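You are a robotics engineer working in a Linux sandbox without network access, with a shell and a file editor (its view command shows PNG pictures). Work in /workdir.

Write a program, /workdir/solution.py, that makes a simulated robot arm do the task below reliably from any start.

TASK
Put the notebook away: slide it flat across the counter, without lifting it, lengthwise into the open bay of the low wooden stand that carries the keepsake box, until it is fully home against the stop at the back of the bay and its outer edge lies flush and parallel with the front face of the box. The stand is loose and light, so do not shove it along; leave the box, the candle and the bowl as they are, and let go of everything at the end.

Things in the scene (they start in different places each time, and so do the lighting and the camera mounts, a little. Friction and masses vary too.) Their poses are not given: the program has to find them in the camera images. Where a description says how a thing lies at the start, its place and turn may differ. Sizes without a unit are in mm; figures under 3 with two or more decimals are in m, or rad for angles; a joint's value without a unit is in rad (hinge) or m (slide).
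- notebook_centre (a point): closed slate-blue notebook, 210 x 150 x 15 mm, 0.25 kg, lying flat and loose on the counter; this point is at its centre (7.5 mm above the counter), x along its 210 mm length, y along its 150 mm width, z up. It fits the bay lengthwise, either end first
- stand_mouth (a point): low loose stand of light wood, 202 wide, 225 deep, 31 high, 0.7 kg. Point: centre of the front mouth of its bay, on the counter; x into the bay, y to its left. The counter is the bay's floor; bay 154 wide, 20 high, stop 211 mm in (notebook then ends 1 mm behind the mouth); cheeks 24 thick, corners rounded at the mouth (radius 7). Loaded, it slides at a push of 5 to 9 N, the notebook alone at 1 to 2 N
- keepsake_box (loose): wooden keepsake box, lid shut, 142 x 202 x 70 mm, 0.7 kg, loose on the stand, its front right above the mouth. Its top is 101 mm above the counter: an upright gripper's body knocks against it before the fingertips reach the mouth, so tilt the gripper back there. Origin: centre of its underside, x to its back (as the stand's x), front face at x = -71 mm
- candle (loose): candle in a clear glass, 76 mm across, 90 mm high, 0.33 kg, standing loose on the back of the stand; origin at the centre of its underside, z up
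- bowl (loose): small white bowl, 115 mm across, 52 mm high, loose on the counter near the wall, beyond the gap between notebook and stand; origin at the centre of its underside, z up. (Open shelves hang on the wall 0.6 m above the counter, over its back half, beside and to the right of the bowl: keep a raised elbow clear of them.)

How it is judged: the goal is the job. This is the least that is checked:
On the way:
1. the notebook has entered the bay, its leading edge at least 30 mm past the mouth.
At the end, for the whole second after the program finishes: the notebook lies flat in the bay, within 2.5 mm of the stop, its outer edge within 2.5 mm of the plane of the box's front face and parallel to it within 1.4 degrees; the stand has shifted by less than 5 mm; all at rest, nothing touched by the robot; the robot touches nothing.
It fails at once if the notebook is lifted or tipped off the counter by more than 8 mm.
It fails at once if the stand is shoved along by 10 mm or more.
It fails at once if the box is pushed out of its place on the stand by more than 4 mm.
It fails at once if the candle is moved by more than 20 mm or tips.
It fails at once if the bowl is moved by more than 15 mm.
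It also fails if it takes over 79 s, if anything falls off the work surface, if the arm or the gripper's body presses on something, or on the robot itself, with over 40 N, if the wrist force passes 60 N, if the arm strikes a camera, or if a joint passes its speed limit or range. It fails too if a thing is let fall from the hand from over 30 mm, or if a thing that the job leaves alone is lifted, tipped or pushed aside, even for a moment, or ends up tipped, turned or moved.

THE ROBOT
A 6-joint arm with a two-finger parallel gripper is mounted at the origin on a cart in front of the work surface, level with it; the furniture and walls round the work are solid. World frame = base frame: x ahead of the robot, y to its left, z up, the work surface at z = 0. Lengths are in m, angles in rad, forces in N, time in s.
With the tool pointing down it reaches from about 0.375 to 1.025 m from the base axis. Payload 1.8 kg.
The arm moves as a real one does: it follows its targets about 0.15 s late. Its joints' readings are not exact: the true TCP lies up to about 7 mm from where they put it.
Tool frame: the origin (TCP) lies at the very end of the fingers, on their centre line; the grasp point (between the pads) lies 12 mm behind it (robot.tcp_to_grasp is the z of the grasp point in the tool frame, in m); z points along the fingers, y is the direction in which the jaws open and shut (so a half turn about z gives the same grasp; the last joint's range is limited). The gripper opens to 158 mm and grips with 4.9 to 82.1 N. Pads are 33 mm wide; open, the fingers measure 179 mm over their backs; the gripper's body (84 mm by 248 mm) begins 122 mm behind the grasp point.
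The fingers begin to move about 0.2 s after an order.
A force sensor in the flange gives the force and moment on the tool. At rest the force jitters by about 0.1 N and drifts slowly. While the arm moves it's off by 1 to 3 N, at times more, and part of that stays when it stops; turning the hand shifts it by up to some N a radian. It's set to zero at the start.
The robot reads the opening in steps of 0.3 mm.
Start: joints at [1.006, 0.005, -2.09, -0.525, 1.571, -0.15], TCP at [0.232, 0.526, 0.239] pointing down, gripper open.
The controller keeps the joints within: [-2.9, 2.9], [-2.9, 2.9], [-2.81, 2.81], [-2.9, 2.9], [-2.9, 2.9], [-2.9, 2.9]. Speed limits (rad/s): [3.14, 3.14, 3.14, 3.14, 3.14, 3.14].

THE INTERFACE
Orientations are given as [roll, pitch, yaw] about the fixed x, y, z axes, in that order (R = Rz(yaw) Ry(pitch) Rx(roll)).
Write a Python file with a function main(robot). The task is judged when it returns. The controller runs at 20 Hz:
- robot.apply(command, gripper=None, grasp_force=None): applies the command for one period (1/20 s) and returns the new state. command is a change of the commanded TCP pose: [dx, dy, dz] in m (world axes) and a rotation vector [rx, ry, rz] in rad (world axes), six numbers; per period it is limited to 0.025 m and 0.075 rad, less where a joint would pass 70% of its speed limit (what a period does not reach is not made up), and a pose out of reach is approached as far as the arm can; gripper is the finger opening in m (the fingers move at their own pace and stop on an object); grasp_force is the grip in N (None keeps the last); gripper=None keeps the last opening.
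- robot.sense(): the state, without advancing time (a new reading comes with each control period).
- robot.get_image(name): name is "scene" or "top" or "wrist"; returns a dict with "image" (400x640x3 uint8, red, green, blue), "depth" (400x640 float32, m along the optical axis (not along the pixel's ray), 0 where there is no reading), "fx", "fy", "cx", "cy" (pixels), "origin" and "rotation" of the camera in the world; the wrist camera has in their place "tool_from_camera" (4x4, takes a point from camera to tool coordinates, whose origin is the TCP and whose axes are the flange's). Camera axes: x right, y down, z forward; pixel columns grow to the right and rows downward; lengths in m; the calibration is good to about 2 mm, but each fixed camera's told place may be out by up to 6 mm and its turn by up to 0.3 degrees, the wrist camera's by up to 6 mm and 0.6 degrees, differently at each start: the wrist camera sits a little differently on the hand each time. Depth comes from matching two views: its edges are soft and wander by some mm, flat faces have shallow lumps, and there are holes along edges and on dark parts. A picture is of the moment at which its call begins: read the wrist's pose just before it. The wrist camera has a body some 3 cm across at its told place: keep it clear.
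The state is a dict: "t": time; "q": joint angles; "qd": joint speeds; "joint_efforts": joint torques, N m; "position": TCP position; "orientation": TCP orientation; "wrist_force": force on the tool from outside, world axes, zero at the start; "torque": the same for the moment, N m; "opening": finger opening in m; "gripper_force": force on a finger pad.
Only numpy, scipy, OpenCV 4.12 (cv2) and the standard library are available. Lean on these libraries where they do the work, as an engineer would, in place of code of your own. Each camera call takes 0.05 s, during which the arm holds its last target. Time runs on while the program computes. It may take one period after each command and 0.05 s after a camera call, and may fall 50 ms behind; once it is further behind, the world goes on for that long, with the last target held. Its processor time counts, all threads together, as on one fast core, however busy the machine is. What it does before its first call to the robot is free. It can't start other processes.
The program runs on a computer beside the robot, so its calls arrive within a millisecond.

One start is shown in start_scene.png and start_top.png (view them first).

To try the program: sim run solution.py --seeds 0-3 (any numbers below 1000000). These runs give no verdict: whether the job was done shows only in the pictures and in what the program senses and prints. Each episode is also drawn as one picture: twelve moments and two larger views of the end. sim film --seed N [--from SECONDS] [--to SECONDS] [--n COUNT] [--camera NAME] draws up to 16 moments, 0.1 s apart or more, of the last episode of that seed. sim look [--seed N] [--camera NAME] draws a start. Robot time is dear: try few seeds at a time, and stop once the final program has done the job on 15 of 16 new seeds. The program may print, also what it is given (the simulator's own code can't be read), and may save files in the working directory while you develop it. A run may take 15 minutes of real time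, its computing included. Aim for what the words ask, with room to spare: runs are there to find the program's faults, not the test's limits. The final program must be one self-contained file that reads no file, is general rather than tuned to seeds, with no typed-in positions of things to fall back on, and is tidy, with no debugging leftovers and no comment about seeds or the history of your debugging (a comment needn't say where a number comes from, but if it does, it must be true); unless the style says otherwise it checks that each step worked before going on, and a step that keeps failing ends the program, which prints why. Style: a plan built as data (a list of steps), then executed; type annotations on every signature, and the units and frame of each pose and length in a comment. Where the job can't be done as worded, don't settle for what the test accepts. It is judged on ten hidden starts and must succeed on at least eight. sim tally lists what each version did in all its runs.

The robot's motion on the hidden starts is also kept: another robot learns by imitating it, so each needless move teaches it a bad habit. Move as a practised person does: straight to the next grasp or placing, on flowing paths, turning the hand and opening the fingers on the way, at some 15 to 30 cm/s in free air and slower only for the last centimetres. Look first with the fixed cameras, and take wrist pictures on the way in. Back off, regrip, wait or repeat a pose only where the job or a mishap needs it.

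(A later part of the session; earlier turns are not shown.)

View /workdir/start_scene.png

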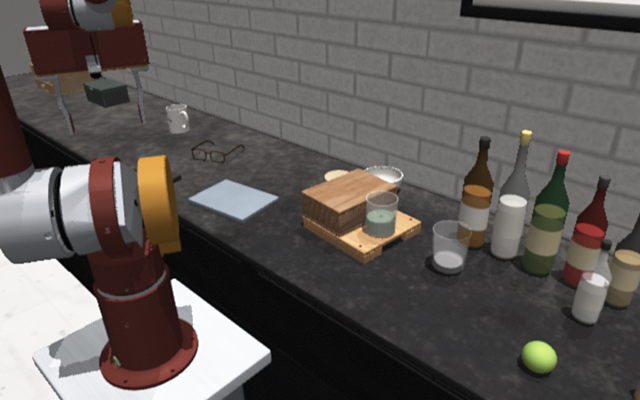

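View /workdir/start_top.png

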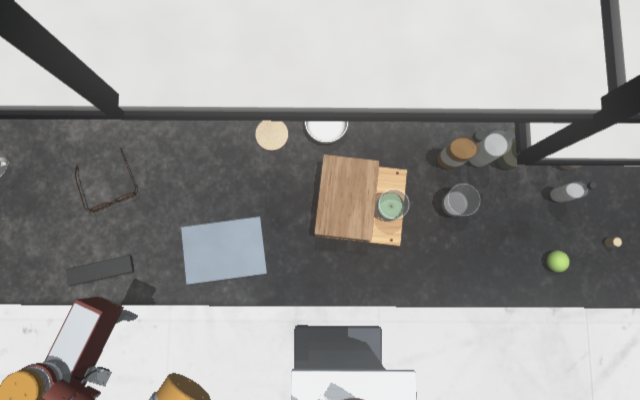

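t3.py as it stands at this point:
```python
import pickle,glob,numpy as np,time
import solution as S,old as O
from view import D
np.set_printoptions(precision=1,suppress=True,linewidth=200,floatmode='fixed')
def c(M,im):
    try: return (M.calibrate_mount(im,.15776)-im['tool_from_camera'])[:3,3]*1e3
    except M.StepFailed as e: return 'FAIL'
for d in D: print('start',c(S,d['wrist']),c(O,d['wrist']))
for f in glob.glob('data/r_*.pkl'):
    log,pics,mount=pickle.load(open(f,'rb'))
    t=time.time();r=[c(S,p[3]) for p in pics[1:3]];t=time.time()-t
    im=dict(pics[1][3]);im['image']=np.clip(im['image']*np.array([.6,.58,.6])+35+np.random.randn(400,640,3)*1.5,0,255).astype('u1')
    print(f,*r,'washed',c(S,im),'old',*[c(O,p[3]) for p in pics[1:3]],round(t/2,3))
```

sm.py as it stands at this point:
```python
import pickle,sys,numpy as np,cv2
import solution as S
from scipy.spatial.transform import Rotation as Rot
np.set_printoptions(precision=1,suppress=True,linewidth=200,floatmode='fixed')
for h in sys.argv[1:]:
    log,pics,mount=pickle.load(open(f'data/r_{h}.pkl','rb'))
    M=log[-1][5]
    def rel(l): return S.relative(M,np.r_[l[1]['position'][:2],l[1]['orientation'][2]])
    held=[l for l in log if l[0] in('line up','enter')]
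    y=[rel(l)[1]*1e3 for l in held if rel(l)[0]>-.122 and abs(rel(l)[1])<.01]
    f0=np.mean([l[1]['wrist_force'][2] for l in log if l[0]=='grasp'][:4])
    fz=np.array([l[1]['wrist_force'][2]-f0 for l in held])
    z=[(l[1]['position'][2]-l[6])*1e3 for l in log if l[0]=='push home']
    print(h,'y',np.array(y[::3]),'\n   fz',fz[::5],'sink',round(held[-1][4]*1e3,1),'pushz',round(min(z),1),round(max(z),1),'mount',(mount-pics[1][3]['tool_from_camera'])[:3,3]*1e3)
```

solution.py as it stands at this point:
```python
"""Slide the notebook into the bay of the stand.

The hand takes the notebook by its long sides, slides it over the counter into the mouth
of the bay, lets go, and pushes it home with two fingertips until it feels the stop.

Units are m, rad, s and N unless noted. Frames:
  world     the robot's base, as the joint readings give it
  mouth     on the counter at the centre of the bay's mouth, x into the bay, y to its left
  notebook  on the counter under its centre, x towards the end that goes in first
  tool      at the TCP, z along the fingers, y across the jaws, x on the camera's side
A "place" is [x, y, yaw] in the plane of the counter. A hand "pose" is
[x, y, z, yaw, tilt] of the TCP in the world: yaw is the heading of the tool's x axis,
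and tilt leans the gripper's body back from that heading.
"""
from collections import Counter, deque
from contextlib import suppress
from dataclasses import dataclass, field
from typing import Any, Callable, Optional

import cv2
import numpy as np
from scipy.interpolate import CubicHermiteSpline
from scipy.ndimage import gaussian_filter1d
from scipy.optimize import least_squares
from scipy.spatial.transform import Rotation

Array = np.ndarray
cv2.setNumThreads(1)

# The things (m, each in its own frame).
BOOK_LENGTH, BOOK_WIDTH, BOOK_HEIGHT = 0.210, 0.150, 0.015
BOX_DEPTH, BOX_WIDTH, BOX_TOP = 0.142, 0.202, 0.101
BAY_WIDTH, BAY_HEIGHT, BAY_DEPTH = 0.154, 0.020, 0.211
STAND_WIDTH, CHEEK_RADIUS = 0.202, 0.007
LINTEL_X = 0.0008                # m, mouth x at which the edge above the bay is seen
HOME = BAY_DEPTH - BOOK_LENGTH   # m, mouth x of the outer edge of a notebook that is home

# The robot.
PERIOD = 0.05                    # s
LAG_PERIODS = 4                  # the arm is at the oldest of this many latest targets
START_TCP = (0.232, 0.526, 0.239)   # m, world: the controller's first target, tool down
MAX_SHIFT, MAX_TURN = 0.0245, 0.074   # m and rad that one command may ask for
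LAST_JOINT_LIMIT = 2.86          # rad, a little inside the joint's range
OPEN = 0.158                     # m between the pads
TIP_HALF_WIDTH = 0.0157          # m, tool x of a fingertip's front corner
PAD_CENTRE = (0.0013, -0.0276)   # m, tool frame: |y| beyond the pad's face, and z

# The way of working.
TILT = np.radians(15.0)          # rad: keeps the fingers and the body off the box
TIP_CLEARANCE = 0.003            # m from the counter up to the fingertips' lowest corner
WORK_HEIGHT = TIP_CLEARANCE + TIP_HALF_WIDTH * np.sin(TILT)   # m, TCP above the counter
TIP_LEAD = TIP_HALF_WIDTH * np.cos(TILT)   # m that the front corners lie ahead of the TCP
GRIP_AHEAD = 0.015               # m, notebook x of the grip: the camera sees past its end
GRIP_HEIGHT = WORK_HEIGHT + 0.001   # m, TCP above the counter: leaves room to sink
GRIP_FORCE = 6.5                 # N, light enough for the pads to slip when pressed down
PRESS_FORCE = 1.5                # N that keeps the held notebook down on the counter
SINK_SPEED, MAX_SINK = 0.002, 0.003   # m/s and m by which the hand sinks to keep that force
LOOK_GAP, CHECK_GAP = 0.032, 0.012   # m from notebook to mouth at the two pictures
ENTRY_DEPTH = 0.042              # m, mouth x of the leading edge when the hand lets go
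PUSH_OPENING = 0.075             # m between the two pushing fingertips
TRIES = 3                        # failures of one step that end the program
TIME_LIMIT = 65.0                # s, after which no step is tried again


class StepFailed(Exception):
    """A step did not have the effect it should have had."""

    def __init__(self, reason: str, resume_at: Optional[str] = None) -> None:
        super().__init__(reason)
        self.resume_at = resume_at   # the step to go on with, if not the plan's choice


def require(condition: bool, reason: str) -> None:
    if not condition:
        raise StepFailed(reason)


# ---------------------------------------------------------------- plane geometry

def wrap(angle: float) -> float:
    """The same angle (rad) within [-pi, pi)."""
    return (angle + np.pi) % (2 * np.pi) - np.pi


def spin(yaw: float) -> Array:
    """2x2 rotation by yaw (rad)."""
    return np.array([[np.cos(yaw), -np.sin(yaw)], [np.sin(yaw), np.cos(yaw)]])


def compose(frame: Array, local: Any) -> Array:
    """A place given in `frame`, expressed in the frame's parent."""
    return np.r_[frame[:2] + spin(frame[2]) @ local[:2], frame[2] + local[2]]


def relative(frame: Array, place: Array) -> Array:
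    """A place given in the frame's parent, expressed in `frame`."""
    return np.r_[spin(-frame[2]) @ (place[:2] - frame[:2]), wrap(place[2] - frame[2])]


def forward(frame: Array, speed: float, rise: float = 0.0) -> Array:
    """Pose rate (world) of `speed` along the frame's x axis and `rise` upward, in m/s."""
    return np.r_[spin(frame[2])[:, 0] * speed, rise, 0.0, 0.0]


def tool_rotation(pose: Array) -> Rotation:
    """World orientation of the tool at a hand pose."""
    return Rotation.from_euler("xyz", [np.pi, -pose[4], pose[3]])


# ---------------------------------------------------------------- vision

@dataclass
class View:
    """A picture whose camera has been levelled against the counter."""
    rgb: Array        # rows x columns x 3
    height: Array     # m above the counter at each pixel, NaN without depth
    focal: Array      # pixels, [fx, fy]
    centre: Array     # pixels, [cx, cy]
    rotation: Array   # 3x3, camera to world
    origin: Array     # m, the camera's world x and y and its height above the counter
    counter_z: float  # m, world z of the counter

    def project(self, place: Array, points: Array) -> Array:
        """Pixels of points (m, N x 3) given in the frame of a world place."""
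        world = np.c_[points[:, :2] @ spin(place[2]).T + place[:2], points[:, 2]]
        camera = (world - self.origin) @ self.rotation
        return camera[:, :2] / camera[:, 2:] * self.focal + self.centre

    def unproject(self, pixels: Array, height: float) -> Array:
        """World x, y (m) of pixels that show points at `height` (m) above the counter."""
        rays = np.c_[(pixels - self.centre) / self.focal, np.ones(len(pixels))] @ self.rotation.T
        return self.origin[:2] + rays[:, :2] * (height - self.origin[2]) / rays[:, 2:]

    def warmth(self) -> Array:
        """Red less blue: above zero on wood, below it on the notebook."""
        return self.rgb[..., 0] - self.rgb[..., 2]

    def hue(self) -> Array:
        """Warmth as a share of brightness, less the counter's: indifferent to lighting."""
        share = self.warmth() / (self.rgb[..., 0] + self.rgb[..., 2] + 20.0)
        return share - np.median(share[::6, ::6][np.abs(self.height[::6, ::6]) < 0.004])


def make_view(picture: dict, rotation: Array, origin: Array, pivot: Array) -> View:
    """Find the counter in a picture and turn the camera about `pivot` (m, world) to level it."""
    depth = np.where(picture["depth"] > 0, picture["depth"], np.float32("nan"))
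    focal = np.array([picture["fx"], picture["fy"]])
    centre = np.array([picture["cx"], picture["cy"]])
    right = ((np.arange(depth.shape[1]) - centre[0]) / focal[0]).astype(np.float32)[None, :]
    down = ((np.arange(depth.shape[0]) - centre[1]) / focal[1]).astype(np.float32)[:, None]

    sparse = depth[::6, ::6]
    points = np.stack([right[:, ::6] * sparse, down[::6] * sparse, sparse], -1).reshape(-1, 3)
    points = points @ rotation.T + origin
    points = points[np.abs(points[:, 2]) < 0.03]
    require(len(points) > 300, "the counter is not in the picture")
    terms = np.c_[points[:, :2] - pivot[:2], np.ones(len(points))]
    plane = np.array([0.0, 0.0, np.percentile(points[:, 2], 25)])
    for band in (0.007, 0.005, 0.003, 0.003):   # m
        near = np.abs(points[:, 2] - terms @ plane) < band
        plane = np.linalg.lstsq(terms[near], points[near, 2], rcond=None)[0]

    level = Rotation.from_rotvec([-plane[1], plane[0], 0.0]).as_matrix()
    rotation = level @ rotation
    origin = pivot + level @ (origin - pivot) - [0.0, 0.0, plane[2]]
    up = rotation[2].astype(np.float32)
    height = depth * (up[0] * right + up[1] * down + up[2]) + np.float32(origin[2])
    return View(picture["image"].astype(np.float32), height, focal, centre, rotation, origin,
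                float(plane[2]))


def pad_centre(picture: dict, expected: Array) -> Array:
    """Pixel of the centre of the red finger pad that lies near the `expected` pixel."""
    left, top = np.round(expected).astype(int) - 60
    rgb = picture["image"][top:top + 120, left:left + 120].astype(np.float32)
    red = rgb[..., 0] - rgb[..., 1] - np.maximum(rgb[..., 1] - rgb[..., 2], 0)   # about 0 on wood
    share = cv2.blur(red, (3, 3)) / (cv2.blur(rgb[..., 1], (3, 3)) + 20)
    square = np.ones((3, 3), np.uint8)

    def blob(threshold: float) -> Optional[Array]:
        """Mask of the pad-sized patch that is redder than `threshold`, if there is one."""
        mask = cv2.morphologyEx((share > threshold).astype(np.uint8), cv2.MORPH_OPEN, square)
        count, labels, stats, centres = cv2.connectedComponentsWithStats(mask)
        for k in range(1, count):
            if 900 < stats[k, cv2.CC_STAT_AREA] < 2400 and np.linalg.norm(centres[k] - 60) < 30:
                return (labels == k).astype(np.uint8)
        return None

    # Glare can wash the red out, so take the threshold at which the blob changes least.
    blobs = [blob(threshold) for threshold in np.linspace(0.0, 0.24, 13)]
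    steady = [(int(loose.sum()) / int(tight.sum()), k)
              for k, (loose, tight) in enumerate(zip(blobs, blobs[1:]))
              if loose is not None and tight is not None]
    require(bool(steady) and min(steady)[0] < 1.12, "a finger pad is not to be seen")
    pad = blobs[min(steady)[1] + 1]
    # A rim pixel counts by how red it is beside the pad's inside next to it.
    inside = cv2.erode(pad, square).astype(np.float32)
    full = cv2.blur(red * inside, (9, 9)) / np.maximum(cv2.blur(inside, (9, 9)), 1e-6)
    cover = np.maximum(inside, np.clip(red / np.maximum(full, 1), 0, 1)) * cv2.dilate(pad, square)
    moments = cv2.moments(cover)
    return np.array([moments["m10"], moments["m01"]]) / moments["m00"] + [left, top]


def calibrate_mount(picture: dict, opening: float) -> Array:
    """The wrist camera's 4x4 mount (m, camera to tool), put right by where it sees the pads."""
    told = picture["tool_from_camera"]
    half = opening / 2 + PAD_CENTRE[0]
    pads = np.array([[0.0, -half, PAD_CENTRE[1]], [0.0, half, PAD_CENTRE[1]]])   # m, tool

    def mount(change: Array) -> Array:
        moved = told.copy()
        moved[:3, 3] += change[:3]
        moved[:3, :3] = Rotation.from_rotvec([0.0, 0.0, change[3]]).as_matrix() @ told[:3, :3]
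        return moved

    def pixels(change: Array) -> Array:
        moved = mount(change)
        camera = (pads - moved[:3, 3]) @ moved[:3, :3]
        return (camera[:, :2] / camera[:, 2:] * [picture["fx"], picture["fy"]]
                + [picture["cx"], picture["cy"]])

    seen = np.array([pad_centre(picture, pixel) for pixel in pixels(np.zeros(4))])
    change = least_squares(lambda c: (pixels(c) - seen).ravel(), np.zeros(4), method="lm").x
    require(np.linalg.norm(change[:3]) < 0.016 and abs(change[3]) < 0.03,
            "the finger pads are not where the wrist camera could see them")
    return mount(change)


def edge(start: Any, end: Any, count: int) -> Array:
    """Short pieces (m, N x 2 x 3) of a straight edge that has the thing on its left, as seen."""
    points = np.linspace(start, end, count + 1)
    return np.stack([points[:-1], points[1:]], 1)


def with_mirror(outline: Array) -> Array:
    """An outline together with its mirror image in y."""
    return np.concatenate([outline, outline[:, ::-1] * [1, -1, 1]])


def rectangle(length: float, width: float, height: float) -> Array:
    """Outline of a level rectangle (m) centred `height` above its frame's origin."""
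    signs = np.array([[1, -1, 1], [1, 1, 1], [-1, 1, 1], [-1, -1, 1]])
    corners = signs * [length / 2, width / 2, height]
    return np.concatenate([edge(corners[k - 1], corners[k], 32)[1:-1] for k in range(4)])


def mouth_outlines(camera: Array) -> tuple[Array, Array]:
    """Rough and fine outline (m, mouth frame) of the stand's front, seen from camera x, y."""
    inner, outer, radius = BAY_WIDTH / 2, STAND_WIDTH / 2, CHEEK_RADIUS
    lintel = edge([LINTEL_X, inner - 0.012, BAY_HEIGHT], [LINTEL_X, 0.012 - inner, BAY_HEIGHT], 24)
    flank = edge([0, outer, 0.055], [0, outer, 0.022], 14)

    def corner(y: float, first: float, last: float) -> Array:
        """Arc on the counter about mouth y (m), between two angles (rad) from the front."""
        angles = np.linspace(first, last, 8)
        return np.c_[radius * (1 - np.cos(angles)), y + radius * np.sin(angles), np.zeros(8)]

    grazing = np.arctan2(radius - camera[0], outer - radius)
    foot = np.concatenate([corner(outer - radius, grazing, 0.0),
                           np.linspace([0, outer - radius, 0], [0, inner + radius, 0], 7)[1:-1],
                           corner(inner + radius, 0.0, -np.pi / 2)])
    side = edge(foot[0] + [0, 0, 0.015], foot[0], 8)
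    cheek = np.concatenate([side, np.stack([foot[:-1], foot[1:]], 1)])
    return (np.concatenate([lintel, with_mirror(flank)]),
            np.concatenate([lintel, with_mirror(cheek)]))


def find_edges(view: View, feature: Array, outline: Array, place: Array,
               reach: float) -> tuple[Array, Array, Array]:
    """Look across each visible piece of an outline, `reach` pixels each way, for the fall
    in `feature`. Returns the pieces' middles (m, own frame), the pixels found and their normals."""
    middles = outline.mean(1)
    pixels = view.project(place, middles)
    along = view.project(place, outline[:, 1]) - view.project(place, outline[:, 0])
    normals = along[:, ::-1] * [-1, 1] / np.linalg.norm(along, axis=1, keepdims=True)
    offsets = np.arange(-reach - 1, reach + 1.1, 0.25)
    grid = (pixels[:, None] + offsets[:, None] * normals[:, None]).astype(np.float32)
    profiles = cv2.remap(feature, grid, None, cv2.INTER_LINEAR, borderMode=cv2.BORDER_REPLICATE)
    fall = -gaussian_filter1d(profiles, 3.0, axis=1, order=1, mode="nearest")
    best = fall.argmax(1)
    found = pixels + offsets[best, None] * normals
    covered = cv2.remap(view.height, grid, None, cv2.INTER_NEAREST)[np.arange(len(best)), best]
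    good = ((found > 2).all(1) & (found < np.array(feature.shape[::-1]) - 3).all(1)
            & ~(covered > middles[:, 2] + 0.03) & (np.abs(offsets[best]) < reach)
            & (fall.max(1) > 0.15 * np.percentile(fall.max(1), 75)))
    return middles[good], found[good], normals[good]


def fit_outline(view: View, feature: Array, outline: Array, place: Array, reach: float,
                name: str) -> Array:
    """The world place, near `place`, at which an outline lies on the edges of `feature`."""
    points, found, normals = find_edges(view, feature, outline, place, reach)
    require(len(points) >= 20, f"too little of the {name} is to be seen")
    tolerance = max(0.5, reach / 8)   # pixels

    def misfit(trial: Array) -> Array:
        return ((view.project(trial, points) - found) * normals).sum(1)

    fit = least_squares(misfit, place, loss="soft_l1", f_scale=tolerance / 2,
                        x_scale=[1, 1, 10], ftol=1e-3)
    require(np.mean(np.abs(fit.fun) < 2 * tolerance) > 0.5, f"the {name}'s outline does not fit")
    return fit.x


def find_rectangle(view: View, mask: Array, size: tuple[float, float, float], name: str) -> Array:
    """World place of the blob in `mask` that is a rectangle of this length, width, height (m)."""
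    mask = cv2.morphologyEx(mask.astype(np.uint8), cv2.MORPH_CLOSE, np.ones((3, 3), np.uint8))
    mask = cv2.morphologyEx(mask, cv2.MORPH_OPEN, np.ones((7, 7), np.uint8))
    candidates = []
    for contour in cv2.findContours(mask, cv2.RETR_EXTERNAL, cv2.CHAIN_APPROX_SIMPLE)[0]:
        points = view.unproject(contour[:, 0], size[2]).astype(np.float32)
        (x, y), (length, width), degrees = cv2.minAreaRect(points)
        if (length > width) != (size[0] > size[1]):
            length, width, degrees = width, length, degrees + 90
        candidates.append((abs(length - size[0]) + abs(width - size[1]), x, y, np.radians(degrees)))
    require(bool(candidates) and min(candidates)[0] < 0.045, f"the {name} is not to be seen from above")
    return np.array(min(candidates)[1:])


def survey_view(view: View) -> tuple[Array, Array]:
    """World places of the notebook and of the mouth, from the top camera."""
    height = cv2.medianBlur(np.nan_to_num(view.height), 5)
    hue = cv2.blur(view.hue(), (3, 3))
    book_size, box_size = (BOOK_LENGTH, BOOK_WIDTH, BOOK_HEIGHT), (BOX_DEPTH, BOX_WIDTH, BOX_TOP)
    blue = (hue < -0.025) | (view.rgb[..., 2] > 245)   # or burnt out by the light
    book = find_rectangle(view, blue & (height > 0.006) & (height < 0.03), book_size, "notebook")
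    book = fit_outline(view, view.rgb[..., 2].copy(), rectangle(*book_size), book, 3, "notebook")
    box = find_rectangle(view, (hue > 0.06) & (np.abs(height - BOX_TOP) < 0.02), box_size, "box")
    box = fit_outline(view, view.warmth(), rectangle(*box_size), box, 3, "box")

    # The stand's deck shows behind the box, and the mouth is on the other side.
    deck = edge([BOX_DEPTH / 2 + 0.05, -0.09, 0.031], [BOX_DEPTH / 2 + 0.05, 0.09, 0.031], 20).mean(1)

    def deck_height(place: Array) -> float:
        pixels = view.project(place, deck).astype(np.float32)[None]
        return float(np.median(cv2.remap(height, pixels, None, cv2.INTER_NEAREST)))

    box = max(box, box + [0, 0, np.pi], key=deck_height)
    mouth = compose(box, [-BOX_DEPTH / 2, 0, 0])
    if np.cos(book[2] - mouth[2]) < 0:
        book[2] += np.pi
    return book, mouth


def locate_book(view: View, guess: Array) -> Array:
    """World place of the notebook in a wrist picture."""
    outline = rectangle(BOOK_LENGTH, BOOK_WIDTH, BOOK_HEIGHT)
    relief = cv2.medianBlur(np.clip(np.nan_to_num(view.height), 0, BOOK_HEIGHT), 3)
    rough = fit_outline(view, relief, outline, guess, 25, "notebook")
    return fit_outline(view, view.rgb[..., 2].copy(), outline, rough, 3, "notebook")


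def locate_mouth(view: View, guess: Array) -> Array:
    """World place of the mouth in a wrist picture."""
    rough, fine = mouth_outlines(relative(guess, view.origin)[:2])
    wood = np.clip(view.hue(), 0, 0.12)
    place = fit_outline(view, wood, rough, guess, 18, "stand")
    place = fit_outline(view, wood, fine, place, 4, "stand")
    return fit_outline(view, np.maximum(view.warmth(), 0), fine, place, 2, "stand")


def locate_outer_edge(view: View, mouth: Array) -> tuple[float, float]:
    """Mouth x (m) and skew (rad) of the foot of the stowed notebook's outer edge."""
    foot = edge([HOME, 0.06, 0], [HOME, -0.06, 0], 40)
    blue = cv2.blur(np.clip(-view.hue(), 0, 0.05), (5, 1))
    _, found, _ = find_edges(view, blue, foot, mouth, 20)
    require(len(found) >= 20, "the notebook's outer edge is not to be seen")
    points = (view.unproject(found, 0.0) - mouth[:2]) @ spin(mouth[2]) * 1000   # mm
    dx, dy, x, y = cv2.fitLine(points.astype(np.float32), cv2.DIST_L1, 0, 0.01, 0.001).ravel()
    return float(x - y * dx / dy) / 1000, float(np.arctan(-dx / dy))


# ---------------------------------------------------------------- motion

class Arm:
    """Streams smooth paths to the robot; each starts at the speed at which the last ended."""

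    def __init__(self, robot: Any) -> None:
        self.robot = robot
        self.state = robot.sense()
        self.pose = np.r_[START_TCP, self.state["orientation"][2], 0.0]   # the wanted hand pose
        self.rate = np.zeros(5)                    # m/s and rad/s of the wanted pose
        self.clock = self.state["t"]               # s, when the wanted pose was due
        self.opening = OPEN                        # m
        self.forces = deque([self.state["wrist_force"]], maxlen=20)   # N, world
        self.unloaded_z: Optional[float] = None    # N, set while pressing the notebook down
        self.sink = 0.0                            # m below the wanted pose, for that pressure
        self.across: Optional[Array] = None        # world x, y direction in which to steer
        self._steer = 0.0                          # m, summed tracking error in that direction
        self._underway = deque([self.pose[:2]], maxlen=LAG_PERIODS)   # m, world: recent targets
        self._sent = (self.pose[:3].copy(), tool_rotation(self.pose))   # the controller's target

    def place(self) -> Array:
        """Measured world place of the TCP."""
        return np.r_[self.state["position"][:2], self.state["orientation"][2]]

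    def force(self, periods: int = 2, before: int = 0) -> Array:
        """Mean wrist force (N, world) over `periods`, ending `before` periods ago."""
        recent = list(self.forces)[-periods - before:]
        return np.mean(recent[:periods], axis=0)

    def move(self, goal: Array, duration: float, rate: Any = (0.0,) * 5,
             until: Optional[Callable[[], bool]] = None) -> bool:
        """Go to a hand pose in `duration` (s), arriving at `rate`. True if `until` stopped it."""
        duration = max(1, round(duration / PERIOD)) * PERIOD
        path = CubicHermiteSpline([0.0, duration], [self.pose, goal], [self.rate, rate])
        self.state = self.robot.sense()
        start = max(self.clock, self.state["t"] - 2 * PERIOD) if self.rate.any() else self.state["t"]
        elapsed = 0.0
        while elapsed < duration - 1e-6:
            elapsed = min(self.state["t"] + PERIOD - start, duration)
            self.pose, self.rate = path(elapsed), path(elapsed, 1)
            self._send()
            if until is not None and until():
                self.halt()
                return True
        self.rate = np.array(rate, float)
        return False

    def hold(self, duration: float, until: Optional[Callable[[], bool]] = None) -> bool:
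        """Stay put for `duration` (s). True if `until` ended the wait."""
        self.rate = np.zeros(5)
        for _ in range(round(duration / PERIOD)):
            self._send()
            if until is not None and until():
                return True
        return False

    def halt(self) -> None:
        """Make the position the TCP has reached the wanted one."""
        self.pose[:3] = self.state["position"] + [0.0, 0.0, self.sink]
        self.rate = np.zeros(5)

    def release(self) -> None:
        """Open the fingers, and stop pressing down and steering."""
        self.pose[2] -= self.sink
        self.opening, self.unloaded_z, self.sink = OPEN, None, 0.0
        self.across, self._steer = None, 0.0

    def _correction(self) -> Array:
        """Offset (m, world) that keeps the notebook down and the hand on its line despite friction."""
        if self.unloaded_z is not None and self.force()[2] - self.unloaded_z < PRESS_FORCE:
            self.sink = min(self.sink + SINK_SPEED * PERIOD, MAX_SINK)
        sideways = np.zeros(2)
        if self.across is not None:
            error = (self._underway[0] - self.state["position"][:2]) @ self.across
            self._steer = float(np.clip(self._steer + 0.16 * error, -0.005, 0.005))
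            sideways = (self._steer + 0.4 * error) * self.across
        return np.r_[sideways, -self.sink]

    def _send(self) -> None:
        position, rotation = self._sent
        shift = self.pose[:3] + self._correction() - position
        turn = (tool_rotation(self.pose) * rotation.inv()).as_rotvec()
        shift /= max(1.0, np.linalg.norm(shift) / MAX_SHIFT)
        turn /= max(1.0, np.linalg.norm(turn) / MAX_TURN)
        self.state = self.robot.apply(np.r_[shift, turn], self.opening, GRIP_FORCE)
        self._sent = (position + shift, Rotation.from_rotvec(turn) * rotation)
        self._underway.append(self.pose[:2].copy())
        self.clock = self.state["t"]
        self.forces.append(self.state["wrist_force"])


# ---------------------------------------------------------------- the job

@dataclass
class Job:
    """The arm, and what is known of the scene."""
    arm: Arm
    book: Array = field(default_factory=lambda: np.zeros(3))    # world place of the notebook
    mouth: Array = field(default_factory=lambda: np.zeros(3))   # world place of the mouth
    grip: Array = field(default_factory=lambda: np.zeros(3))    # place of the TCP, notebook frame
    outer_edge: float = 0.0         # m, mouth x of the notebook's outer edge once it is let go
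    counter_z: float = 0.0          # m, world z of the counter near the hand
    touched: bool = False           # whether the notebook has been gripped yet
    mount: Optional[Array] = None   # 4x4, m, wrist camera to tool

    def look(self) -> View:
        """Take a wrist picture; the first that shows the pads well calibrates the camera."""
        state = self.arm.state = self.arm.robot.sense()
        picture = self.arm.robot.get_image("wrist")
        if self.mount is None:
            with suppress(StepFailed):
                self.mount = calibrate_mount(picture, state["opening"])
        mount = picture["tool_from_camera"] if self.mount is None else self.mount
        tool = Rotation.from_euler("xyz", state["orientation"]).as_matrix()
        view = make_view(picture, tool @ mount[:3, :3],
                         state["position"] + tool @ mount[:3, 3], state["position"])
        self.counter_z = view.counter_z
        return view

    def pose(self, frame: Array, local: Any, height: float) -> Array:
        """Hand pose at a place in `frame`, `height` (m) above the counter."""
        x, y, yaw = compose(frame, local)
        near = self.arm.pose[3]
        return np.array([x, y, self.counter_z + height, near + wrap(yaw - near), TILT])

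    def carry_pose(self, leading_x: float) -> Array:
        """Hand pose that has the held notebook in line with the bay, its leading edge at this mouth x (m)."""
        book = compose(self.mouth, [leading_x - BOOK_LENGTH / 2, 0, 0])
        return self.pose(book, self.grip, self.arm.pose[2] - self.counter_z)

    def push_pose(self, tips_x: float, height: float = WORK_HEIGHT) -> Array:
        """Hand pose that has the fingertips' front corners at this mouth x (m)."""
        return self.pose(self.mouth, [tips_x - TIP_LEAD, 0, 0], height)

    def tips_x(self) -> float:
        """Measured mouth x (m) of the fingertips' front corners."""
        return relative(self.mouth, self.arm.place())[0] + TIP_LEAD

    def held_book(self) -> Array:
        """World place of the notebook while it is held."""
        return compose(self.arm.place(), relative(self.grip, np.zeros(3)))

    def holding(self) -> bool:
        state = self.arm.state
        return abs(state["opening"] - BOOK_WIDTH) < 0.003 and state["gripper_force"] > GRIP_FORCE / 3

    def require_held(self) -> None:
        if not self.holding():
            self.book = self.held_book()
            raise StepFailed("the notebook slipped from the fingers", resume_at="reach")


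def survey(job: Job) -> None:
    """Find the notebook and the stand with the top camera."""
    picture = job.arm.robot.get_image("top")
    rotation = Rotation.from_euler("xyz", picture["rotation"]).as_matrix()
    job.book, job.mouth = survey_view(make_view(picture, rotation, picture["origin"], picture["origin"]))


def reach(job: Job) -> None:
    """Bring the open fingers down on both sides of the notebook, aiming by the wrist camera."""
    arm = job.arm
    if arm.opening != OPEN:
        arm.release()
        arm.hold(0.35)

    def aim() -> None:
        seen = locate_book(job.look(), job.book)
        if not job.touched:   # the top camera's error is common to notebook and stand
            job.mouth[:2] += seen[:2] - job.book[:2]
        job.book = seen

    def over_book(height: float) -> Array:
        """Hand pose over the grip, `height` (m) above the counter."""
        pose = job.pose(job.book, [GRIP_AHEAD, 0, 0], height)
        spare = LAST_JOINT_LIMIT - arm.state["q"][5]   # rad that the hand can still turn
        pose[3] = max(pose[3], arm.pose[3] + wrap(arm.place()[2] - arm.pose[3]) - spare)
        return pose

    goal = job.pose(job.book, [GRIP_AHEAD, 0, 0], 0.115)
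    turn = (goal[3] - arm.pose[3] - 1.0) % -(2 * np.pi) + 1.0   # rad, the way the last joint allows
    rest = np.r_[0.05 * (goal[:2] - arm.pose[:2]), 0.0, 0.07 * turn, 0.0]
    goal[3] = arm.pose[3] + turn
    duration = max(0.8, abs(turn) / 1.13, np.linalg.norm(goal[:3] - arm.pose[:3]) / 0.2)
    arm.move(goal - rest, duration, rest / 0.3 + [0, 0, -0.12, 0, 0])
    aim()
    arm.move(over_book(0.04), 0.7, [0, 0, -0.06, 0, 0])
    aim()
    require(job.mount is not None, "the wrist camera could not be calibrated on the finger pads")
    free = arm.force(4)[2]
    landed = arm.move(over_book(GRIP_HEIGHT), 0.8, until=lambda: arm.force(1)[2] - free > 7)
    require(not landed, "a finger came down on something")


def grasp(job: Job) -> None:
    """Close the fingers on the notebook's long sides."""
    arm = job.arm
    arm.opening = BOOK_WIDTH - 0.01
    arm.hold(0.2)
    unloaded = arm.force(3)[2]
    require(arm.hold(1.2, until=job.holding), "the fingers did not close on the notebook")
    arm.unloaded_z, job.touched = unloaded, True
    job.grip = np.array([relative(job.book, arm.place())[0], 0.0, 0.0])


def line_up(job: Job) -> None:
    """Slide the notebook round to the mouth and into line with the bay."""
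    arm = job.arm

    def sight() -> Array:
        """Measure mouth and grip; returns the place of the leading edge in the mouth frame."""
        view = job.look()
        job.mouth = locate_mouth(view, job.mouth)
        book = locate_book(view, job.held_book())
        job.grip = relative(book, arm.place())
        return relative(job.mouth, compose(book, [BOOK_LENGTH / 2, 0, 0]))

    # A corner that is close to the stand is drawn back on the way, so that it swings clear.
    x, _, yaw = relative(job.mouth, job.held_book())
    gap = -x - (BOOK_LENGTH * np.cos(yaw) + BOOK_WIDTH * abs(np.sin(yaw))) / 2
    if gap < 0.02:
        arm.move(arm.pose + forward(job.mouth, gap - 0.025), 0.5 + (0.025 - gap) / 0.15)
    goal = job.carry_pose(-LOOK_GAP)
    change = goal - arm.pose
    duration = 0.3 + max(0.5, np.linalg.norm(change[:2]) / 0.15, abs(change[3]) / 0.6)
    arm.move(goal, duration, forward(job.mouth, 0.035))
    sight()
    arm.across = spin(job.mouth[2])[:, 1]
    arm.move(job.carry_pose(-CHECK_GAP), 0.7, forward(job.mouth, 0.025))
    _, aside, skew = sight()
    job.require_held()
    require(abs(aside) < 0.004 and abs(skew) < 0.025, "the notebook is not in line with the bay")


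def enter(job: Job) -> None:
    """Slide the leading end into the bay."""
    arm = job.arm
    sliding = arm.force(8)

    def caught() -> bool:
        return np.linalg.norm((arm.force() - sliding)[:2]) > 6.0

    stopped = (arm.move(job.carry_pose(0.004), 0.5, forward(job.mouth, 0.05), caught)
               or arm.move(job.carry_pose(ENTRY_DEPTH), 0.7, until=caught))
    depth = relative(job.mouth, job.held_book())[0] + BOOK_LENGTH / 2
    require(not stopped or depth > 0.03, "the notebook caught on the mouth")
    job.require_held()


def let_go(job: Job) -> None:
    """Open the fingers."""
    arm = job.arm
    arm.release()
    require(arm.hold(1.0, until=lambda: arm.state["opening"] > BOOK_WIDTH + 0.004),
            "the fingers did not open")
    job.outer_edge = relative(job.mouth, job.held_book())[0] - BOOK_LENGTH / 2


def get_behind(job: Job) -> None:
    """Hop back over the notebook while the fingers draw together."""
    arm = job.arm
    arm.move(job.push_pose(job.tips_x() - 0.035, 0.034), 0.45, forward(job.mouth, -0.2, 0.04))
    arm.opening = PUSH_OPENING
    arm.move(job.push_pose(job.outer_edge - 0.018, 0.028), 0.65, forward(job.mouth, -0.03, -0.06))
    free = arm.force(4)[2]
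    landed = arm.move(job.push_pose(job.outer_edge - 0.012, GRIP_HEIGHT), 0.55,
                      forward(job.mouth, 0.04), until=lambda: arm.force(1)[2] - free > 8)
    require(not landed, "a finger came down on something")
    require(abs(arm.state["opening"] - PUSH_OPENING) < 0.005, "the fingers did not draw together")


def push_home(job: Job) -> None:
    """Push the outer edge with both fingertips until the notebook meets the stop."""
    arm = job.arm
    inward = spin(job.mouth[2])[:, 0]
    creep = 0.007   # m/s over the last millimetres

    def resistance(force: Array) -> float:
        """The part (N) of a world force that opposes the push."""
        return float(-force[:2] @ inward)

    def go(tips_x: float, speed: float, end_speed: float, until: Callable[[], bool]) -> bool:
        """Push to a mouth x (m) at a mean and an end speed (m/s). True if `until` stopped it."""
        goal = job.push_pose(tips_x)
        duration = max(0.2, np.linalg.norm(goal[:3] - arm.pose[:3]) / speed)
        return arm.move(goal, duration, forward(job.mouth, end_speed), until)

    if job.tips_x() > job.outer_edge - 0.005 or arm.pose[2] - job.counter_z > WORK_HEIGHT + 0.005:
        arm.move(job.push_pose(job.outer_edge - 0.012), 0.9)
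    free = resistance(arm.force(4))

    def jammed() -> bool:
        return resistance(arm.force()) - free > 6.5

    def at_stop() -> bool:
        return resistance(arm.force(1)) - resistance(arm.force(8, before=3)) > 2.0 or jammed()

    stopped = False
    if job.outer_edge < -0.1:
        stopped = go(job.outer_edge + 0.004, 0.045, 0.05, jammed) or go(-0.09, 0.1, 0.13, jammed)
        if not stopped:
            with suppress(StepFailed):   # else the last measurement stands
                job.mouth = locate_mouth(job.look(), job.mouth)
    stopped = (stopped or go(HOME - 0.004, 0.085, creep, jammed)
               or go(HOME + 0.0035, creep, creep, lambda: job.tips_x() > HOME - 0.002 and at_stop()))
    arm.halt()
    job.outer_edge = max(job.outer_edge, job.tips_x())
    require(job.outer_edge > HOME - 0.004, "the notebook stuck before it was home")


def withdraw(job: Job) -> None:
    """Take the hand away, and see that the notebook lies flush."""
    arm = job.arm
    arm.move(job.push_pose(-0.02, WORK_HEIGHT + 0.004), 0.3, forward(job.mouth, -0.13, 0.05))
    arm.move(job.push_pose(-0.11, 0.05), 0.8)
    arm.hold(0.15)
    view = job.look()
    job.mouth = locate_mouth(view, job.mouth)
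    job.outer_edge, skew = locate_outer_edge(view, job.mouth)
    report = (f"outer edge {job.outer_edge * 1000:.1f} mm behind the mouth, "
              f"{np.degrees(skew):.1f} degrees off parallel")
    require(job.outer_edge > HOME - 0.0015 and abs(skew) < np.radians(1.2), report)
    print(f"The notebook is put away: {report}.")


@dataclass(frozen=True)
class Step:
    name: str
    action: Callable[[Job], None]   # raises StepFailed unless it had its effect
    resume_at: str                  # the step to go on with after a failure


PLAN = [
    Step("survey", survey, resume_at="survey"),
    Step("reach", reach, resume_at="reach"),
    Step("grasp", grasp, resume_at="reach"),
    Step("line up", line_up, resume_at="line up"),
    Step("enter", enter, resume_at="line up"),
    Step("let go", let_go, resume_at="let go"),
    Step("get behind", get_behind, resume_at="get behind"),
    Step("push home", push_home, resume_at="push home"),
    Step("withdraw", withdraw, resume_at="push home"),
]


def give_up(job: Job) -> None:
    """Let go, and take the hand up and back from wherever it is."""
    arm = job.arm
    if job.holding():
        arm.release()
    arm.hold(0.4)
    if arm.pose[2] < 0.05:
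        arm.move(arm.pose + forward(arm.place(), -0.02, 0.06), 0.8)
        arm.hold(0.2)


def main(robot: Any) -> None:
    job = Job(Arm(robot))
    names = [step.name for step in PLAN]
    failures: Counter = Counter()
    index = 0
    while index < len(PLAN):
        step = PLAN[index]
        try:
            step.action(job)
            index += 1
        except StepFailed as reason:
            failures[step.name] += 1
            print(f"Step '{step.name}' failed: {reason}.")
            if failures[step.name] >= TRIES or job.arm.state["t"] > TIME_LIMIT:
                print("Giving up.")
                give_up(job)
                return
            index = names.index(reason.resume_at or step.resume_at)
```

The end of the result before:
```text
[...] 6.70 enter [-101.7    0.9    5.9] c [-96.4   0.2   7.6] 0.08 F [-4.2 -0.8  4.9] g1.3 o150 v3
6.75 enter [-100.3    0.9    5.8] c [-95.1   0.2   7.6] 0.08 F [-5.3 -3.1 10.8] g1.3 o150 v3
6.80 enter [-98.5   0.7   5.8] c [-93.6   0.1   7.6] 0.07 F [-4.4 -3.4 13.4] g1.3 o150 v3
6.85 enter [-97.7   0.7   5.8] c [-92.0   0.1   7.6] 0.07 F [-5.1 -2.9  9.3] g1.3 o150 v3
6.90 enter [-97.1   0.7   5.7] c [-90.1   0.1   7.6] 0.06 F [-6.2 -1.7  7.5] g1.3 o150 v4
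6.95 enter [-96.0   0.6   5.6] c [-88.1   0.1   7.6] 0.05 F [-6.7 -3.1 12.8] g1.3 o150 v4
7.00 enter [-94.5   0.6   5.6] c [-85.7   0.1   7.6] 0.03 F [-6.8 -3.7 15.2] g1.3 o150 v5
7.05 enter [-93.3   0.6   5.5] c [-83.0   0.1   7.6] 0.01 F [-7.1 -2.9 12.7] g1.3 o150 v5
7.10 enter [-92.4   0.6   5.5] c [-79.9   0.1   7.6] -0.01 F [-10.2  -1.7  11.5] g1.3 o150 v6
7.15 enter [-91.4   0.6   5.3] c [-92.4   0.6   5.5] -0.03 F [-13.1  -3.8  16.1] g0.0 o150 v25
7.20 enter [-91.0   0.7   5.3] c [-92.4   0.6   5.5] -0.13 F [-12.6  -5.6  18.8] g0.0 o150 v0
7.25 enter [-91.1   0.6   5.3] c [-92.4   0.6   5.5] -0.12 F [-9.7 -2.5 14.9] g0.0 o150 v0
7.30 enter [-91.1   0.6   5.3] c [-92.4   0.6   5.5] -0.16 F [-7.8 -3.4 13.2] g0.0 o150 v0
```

```bash
cd /workdir; cat > t5.py <<'E'
import pickle,glob,numpy as np,cv2
import solution as S
from scipy.spatial.transform import Rotation as Rot
np.set_printoptions(precision=1,suppress=True,linewidth=200,floatmode='fixed',sign=' ')
S.require=lambda c,r:None
I=[]
for f in sorted(glob.glob('data/r_*.pkl')):
    log,pics,mount=pickle.load(open(f,'rb'))
    if not any(l[0]=='line up' for l in log): continue
    M=log[-1][5];p=pics[0][3];v=S.make_view(p,Rot.from_euler('xyz',p['rotation']).as_matrix(),p['origin'],p['origin'])
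    b,m=S.survey_view(v)
    g=[l for l in log if l[0]=='grasp'][-1][1];B=S.compose(np.r_[g['position'][:2],g['orientation'][2]],[-.015,0,0])
    sh=np.r_[B[:2]-b[:2],0]
    h=cv2.medianBlur(np.nan_to_num(v.height),5);hue=cv2.blur(v.hue(),(3,3));sz=(.142,.202,.101)
    r=S.find_rectangle(v,(hue>.06)&(abs(h-.101)<.02),sz,'b')
    if np.cos(r[2]-M[2])<0:r[2]+=np.pi
    o=S.rectangle(*sz)
    c=[r,S.fit_outline(v,v.warmth(),o,r,3,''),S.fit_outline(v,v.rgb[...,0].copy(),o,r,3,''),S.fit_outline(v,np.clip(h,.04,.1),o,r,5,'')]
    # silhouette: front at the lintel when the front face is seen
    cam=S.relative(r,v.origin)
    fr=S.edge([-.071,.07,.02],[-.071,-.07,.02],30) if cam[0]<-.071 else S.edge([-.071,.09,.1],[-.071,-.09,.1],30)
    l=S.edge([.06,.101,0 if cam[1]>.101 else .1],[-.06,.101,0 if cam[1]>.101 else .1],30)
    rr=S.edge([-.06,-.101,0 if cam[1]<-.101 else .1],[.06,-.101,0 if cam[1]<-.101 else .1],30)
    c.append(S.fit_outline(v,np.clip(v.hue(),0,.15),np.concatenate([fr,l,rr]),r,4,''))
    print(f[7:13],*[S.relative(M,S.compose(x,[-.071,0,0])+sh)*[1e3,1e3,57.3] for x in c],sep='  ')
E
python3 t5.py
```

```text
0184aa  [ 0.0  0.3  0.4]  [-2.4  1.4  0.2]  [-2.1  1.4  0.1]  [-1.0 -0.4  0.9]  [-2.8  1.6 -0.1]
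07b9d6  [-2.2  2.3 -1.3]  [-6.9  1.0 -1.1]  [-1.3  0.4  0.1]  [-3.2 -0.3  0.1]  [-2.0  2.0  0.0]
08ea97  [-0.9  3.1 -2.8]  [-0.8  1.6  0.0]  [-0.4  1.6  0.2]  [-1.4 -1.6  0.4]  [-0.6  3.1 -0.1]
3368ac  [-0.6  1.5  1.5]  [-2.3  2.1  0.5]  [-2.3  2.1  0.4]  [-1.9  1.3  0.8]  [-3.7  2.3  0.4]
33d86e  [ 1.4 -0.6  0.7]  [-0.3  2.2  0.5]  [-0.1  2.1  0.6]  [-0.2  2.3 -0.5]  [-1.5  2.0  0.5]
377de3  [ 0.7 -5.0  2.2]  [ 1.0 -0.0  0.1]  [ 0.9 -0.1  0.2]  [ 0.2 -1.9  0.0]  [ 0.1 -0.2  0.3]
3f452d  [-0.7  0.7 -1.1]  [-3.7 -0.3 -0.2]  [-2.0 -0.2 -0.1]  [-0.3 -1.3  0.2]  [-0.5  0.4  0.2]
9fffda  [-0.7  0.8  0.6]  [-2.6  2.0  0.4]  [-2.0  2.2  0.3]  [-2.0  0.9  0.9]  [-2.3  2.1  0.4]
b55b5f  [ 1.1 -0.1  0.9]  [-3.5  1.4  0.1]  [-3.0  1.4  0.2]  [-0.1  0.4  0.1]  [-1.3  3.0  0.2]
e6787b  [ 1.3  0.4 -0.1]  [ 0.2  0.9  0.2]  [ 0.0  1.1  0.2]  [-1.6 -0.3  0.3]  [-1.3  0.8  0.2]
```

```bash
cd /workdir; python3 - <<'E'
s=open('solution.py').read()
def rep(a,b):
    global s
    assert s.count(a)==1,a
    s=s.replace(a,b)
rep("BOX_DEPTH, BOX_WIDTH","BOOK_BEVEL = 0.0005              # m by which the cover's visible edges lie inside its sides\nBOX_DEPTH, BOX_WIDTH")
rep("box = fit_outline(view, view.warmth(), rectangle","box = fit_outline(view, view.rgb[..., 0].copy(), rectangle")
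# sub-sample edge position
rep('''    found = pixels + offsets[best, None] * normals
''','''    around = (best[:, None] + np.arange(-2, 3)).clip(0, len(offsets) - 1)
    peak = np.take_along_axis(fall, around, 1)
    peak -= peak.min(1, keepdims=True) - 1e-9
    found = pixels + ((peak * offsets[around]).sum(1) / peak.sum(1))[:, None] * normals
''')
rep('''    """The world place, near `place`, at which an outline lies on the edges of `feature`."""
    points, found, normals = find_edges(view, feature, outline, place, reach)
''','''    """The world place, near `place`, at which an outline lies on the edges of `feature`.
    A fourth number in `place`, a change of the outline's height (m), is fitted as well."""
    points, found, normals = find_edges(view, feature, outline, place, reach)
''')
rep('''        return ((view.project(trial, points) - found) * normals).sum(1)
''','''        raised = points + [0.0, 0.0, trial[3:].sum()]
        return ((view.project(trial, raised) - found) * normals).sum(1)
''')
rep("x_scale=[1, 1, 10]","x_scale=[1, 1, 10, 1][:len(place)]")
rep("< 2 * tolerance) > 0.5","< 3 * tolerance) > 0.5")
i=s.index("def locate_book(");j=s.index("def locate_mouth(")
s=s[:i]+'''def locate_book(view: View, guess: Array) -> tuple[Array, float]:
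    """World place of the notebook in a wrist picture, and how much higher (m) its size in
    the picture puts it than the depth does."""
    outline = rectangle(BOOK_LENGTH - 2 * BOOK_BEVEL, BOOK_WIDTH - 2 * BOOK_BEVEL, BOOK_HEIGHT)
    relief = cv2.medianBlur(np.clip(np.nan_to_num(view.height), 0, BOOK_HEIGHT), 3)
    rough = fit_outline(view, relief, outline, guess, 25, "notebook")
    fine = fit_outline(view, view.rgb[..., 2].copy(), outline, np.r_[rough, 0.0], 4, "notebook")
    require(abs(fine[3]) < 0.008, "the notebook does not have its size in the picture")
    return fine[:3], float(fine[3])


'''+s[j:]
rep('''        mount = picture["tool_from_camera"] if''','''        picture = {**picture, "depth": picture["depth"] * np.float32(self.depth_scale)}
        mount = picture["tool_from_camera"] if''')
rep("    touched: bool","    depth_scale: float = 1.0        # true over reported depth of the wrist camera\n    touched: bool")
rep('''        seen = locate_book(job.look(), job.book)
''','''        view = job.look()
        seen, higher = locate_book(view, job.book)
        job.depth_scale *= 1 - higher / (view.origin[2] - BOOK_HEIGHT)
        job.counter_z += higher
''')
rep("book = locate_book(view, job.held_book())","book, _ = locate_book(view, job.held_book())")
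rep("GRIP_HEIGHT = WORK_HEIGHT + 0.001   # m, TCP above the counter: leaves room to sink","GRIP_HEIGHT = WORK_HEIGHT + 0.003   # m, TCP above the counter: drag pulls the hand down")
rep("job.outer_edge - 0.012, GRIP_HEIGHT), 0.55","job.outer_edge - 0.012, WORK_HEIGHT + 0.001), 0.55")
rep('''PRESS_FORCE = 1.5                # N that keeps the held notebook down on the counter
SINK_SPEED, MAX_SINK = 0.002, 0.003   # m/s and m by which the hand sinks to keep that force''','''PRESS_BAND = (1.0, 4.0)          # N with which the held notebook is kept down on the counter
SINK_RANGE = (-0.002, 0.003)     # m by which the hand may sink to stay within that band''')
rep('''        if self.unloaded_z is not None and self.force()[2] - self.unloaded_z < PRESS_FORCE:
            self.sink = min(self.sink + SINK_SPEED * PERIOD, MAX_SINK)
''','''        if self.unloaded_z is not None:
            press = self.force()[2] - self.unloaded_z
            speed = 0.003 if press < PRESS_BAND[0] else -0.0005 * np.clip(press - PRESS_BAND[1], 0, 6)
            self.sink = float(np.clip(self.sink + speed * PERIOD, *SINK_RANGE))
''')
rep('''        return np.linalg.norm((arm.force() - sliding)[:2]) > 6.0
''','''        change = arm.force() - sliding   # N; pressing down harder adds to the drag by itself
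        return np.linalg.norm(change[:2]) > 6.0 + 0.6 * np.clip(change[2], 0, 8)
''')
rep("GRIP_FORCE = 6.5 ","GRIP_FORCE = 6.0 ")
open('solution.py','w').write(s)
E
sed -i 's/cz {job.counter_z\*1e3:.1f}/cz {job.counter_z*1e3:.1f} ds {job.depth_scale:.4f}/' wrap.txt
sed -i "s/fz\[::5\]/fz[::2].round().astype(int)/; s/'sink',round(held\[-1\]\[4\]\*1e3,1)/'\\\\n   z',np.array([(l[1]['position'][2]-l[6])*1e3 for l in held[::6]]),'sink',np.array([l[4]*1e3 for l in held[::6]])/" sm.py
cat solution.py wrap.txt > dev.py; sim run dev.py --seeds 200,210,211,212 | tee out.txt | grep -v -e survey -e grasp -e 'let go' -e 'get be' -e drawn -e printed; python3 sm.py $(grep file out.txt | awk '{print $2}')
```

```text
seed 200: stopped at 0.10 s: the program stopped with an error, or used up its computing time (0.1 s)
  peaks (forces smoothed over 0.04 s; joint_speed as a share of its limit): {'wrist_N': 0.13, 'joint_speed': 0.0}
    Traceback (most recent call last):
      File "/workdir/dev.py", line 767, in main
        try:_main(r)
            ~~~~~^^^
      File "/workdir/dev.py", line 737, in main
        step.action(job)
        ~~~~~~~~~~~^^^^^
      File "/workdir/dev.py", line 764, in f
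        finally: print(f"{job.arm.state['t']:.2f} {st.name}: mouth {(job.mouth*1e3).round(1)} cz {job.counter_z*1e3:.1f} ds {job.depth_scale:.4f} grip {(job.grip*1e3).round(1)} edge {job.outer_edge*1e3:.1f} q6 {job.arm.state['q'][5]:.2f}")
                                                                                                                             ^^^^^^^^^^^^^^^
    AttributeError: 'Job' object has no attribute 'depth_scale'
    file b2159d
seed 210: stopped at 0.10 s: the program stopped with an error, or used up its computing time (0.1 s)
  peaks (forces smoothed over 0.04 s; joint_speed as a share of its limit): {'wrist_N': 0.13, 'joint_speed': 0.0}
    Traceback (most recent call last):
      File "/workdir/dev.py", line 767, in main
        try:_main(r)
            ~~~~~^^^
      File "/workdir/dev.py", line 737, in main
        step.action(job)
        ~~~~~~~~~~~^^^^^
      File "/workdir/dev.py", line 764, in f
        finally: print(f"{job.arm.state['t']:.2f} {st.name}: mouth {(job.mouth*1e3).round(1)} cz {job.counter_z*1e3:.1f} ds {job.depth_scale:.4f} grip {(job.grip*1e3).round(1)} edge {job.outer_edge*1e3:.1f} q6 {job.arm.state['q'][5]:.2f}")
                                                                                                                             ^^^^^^^^^^^^^^^
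    AttributeError: 'Job' object has no attribute 'depth_scale'
    file 08ea97
seed 211: stopped at 0.10 s: the program stopped with an error, or used up its computing time (0.1 s)
  peaks (forces smoothed over 0.04 s; joint_speed as a share of its limit): {'wrist_N': 0.13, 'joint_speed': 0.0}
    Traceback (most recent call last):
      File "/workdir/dev.py", line 767, in main
        try:_main(r)
            ~~~~~^^^
      File "/workdir/dev.py", line 737, in main
        step.action(job)
        ~~~~~~~~~~~^^^^^
      File "/workdir/dev.py", line 764, in f
        finally: print(f"{job.arm.state['t']:.2f} {st.name}: mouth {(job.mouth*1e3).round(1)} cz {job.counter_z*1e3:.1f} ds {job.depth_scale:.4f} grip {(job.grip*1e3).round(1)} edge {job.outer_edge*1e3:.1f} q6 {job.arm.state['q'][5]:.2f}")
                                                                                                                             ^^^^^^^^^^^^^^^
    AttributeError: 'Job' object has no attribute 'depth_scale'
    file 07b9d6
seed 212: stopped at 0.10 s: the program stopped with an error, or used up its computing time (0.1 s)
  peaks (forces smoothed over 0.04 s; joint_speed as a share of its limit): {'wrist_N': 0.13, 'joint_speed': 0.0}
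    Traceback (most recent call last):
      File "/workdir/dev.py", line 767, in main
        try:_main(r)
            ~~~~~^^^
      File "/workdir/dev.py", line 737, in main
        step.action(job)
        ~~~~~~~~~~~^^^^^
      File "/workdir/dev.py", line 764, in f
        finally: print(f"{job.arm.state['t']:.2f} {st.name}: mouth {(job.mouth*1e3).round(1)} cz {job.counter_z*1e3:.1f} ds {job.depth_scale:.4f} grip {(job.grip*1e3).round(1)} edge {job.outer_edge*1e3:.1f} q6 {job.arm.state['q'][5]:.2f}")
                                                                                                                             ^^^^^^^^^^^^^^^
    AttributeError: 'Job' object has no attribute 'depth_scale'
    file 377de3
4 run
Traceback (most recent call last):
  File "<stdin>", line 6, in <module>
  File "<stdin>", line 4, in rep
AssertionError: BOX_DEPTH, BOX_WIDTH
Traceback (most recent call last):
  File "/workdir/sm.py", line 7, in <module>
    M=log[-1][5]
      ~~~^^^^
IndexError: list index out of range
```

```bash
cd /workdir; set -e; python3 - <<'E'
s=open('solution.py').read()
def rep(a,b):
    global s
    assert s.count(a)==1,a
    s=s.replace(a,b)
rep("\nBOX_DEPTH, BOX_WIDTH","\nBOOK_BEVEL = 0.0005              # m by which the cover's visible edges lie inside its sides\nBOX_DEPTH, BOX_WIDTH")
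rep("box = fit_outline(view, view.warmth(), rectangle","box = fit_outline(view, view.rgb[..., 0].copy(), rectangle")
rep('''    found = pixels + offsets[best, None] * normals
''','''    around = (best[:, None] + np.arange(-2, 3)).clip(0, len(offsets) - 1)
    peak = np.take_along_axis(fall, around, 1)
    peak -= peak.min(1, keepdims=True)
    peak += 1e-9
    found = pixels + ((peak * offsets[around]).sum(1) / peak.sum(1))[:, None] * normals
''')
rep('''    """The world place, near `place`, at which an outline lies on the edges of `feature`."""
    points, found, normals = find_edges(view, feature, outline, place, reach)
''','''    """The world place, near `place`, at which an outline lies on the edges of `feature`.
    A fourth number in `place`, a change of the outline's height (m), is fitted as well."""
    points, found, normals = find_edges(view, feature, outline, place, reach)
''')
rep('''        return ((view.project(trial, points) - found) * normals).sum(1)
''','''        raised = points + [0.0, 0.0, trial[3:].sum()]
        return ((view.project(trial, raised) - found) * normals).sum(1)
''')
rep("x_scale=[1, 1, 10]","x_scale=[1, 1, 10, 1][:len(place)]")
rep("< 2 * tolerance) > 0.5","< 3 * tolerance) > 0.5")
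i=s.index("def locate_book(");j=s.index("def locate_mouth(")
s=s[:i]+'''def locate_book(view: View, guess: Array) -> tuple[Array, float]:
    """World place of the notebook in a wrist picture, and how much higher (m) its size in
    the picture puts it than the depth does."""
    outline = rectangle(BOOK_LENGTH - 2 * BOOK_BEVEL, BOOK_WIDTH - 2 * BOOK_BEVEL, BOOK_HEIGHT)
    relief = cv2.medianBlur(np.clip(np.nan_to_num(view.height), 0, BOOK_HEIGHT), 3)
    rough = fit_outline(view, relief, outline, guess, 25, "notebook")
    fine = fit_outline(view, view.rgb[..., 2].copy(), outline, np.r_[rough, 0.0], 4, "notebook")
    require(abs(fine[3]) < 0.008, "the notebook does not have its size in the picture")
    return fine[:3], float(fine[3])


'''+s[j:]
rep('''        mount = picture["tool_from_camera"] if''','''        picture = {**picture, "depth": picture["depth"] * np.float32(self.depth_scale)}
        mount = picture["tool_from_camera"] if''')
rep("    touched: bool","    depth_scale: float = 1.0        # true over reported depth of the wrist camera\n    touched: bool")
rep('''        seen = locate_book(job.look(), job.book)
''','''        view = job.look()
        seen, higher = locate_book(view, job.book)
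        job.depth_scale *= 1 - higher / (view.origin[2] - BOOK_HEIGHT)
        job.counter_z += higher
''')
rep("book = locate_book(view, job.held_book())","book, _ = locate_book(view, job.held_book())")
rep("GRIP_HEIGHT = WORK_HEIGHT + 0.001   # m, TCP above the counter: leaves room to sink","GRIP_HEIGHT = WORK_HEIGHT + 0.003   # m, TCP above the counter: drag pulls the hand down")
rep("job.outer_edge - 0.012, GRIP_HEIGHT), 0.55","job.outer_edge - 0.012, WORK_HEIGHT + 0.001), 0.55")
rep('''PRESS_FORCE = 1.5                # N that keeps the held notebook down on the counter
SINK_SPEED, MAX_SINK = 0.002, 0.003   # m/s and m by which the hand sinks to keep that force''','''PRESS_BAND = (1.0, 4.0)          # N with which the held notebook is kept down on the counter
SINK_RANGE = (-0.002, 0.003)     # m by which the hand may sink to stay within that band''')
rep('''        if self.unloaded_z is not None and self.force()[2] - self.unloaded_z < PRESS_FORCE:
            self.sink = min(self.sink + SINK_SPEED * PERIOD, MAX_SINK)
''','''        if self.unloaded_z is not None:
            press = self.force()[2] - self.unloaded_z
            speed = 0.003 if press < PRESS_BAND[0] else -0.0005 * np.clip(press - PRESS_BAND[1], 0, 6)
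            self.sink = float(np.clip(self.sink + speed * PERIOD, *SINK_RANGE))
''')
rep('''        return np.linalg.norm((arm.force() - sliding)[:2]) > 6.0
''','''        change = arm.force() - sliding   # N; pressing down harder adds to the drag by itself
        return np.linalg.norm(change[:2]) > 6.0 + 0.6 * np.clip(change[2], 0, 8)
''')
rep("GRIP_FORCE = 6.5 ","GRIP_FORCE = 6.0 ")
open('solution.py','w').write(s)
E
cat > t6.py <<'E'
import pickle,glob,numpy as np,cv2
import solution as S
from scipy.spatial.transform import Rotation as Rot
np.set_printoptions(precision=2,suppress=True,linewidth=200)
for f in sorted(glob.glob('data/r_*.pkl')):
    log,pics,mount=pickle.load(open(f,'rb'))
    p=pics[0][3];b,m=S.survey_view(S.make_view(p,Rot.from_euler('xyz',p['rotation']).as_matrix(),p['origin'],p['origin']))
    out=[];ds=1
    for st,n,s,im in pics[1:5]:
        if n!='wrist' or st not in('reach','line up'):continue
        R=Rot.from_euler('xyz',s['orientation']).as_matrix()
        v=S.make_view({**im,'depth':im['depth']*np.float32(ds)},R@mount[:3,:3],s['position']+R@mount[:3,3],s['position'])
        g=b if st=='reach' else S.compose(np.r_[s['position'][:2],s['orientation'][2]],[-.015,0,0])
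        _,h=S.locate_book(v,g)
        if st=='reach':ds*=1-h/(v.origin[2]-.015)
        out.append(f"[dz{h*1e3:+.1f} cz{(v.counter_z+h*(st=='reach'))*1e3:.1f} ds{ds:.4f}]")
    print(f[7:13],*out)
E
python3 t6.py
cat solution.py wrap.txt > dev.py; sim run dev.py --seeds 200,210,211,212 | tee out.txt | grep -v -e survey -e grasp -e 'let go' -e 'get be' -e drawn -e printed; python3 sm.py $(grep file out.txt | awk '{print $2}')
```

```text
0184aa [dz+0.1 cz-4.1 ds0.9998] [dz-0.2 cz-3.9 ds1.0005] [dz-0.1 cz-3.3 ds1.0005] [dz-0.0 cz-3.3 ds1.0005]
07b9d6
08ea97
3368ac [dz+1.2 cz-3.4 ds0.9968] [dz-0.2 cz-3.2 ds0.9975] [dz-0.5 cz-2.6 ds0.9975] [dz-0.5 cz-2.6 ds0.9975]
33d86e [dz+0.7 cz-3.8 ds0.9979] [dz-0.4 cz-3.8 ds0.9994] [dz-0.2 cz-2.5 ds0.9994] [dz-0.1 cz-2.5 ds0.9994]
377de3
3f452d [dz+0.2 cz-3.3 ds0.9995] [dz-0.2 cz-3.2 ds1.0002] [dz+0.1 cz-2.6 ds1.0002] [dz+2.1 cz-2.6 ds1.0002]
Traceback (most recent call last):
  File "/workdir/t6.py", line 12, in <module>
    v=S.make_view({**im,'depth':im['depth']*np.float32(ds)},R@mount[:3,:3],s['position']+R@mount[:3,3],s['position'])
                                                              ~~~~~^^^^^^^
TypeError: 'NoneType' object is not subscriptable
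```

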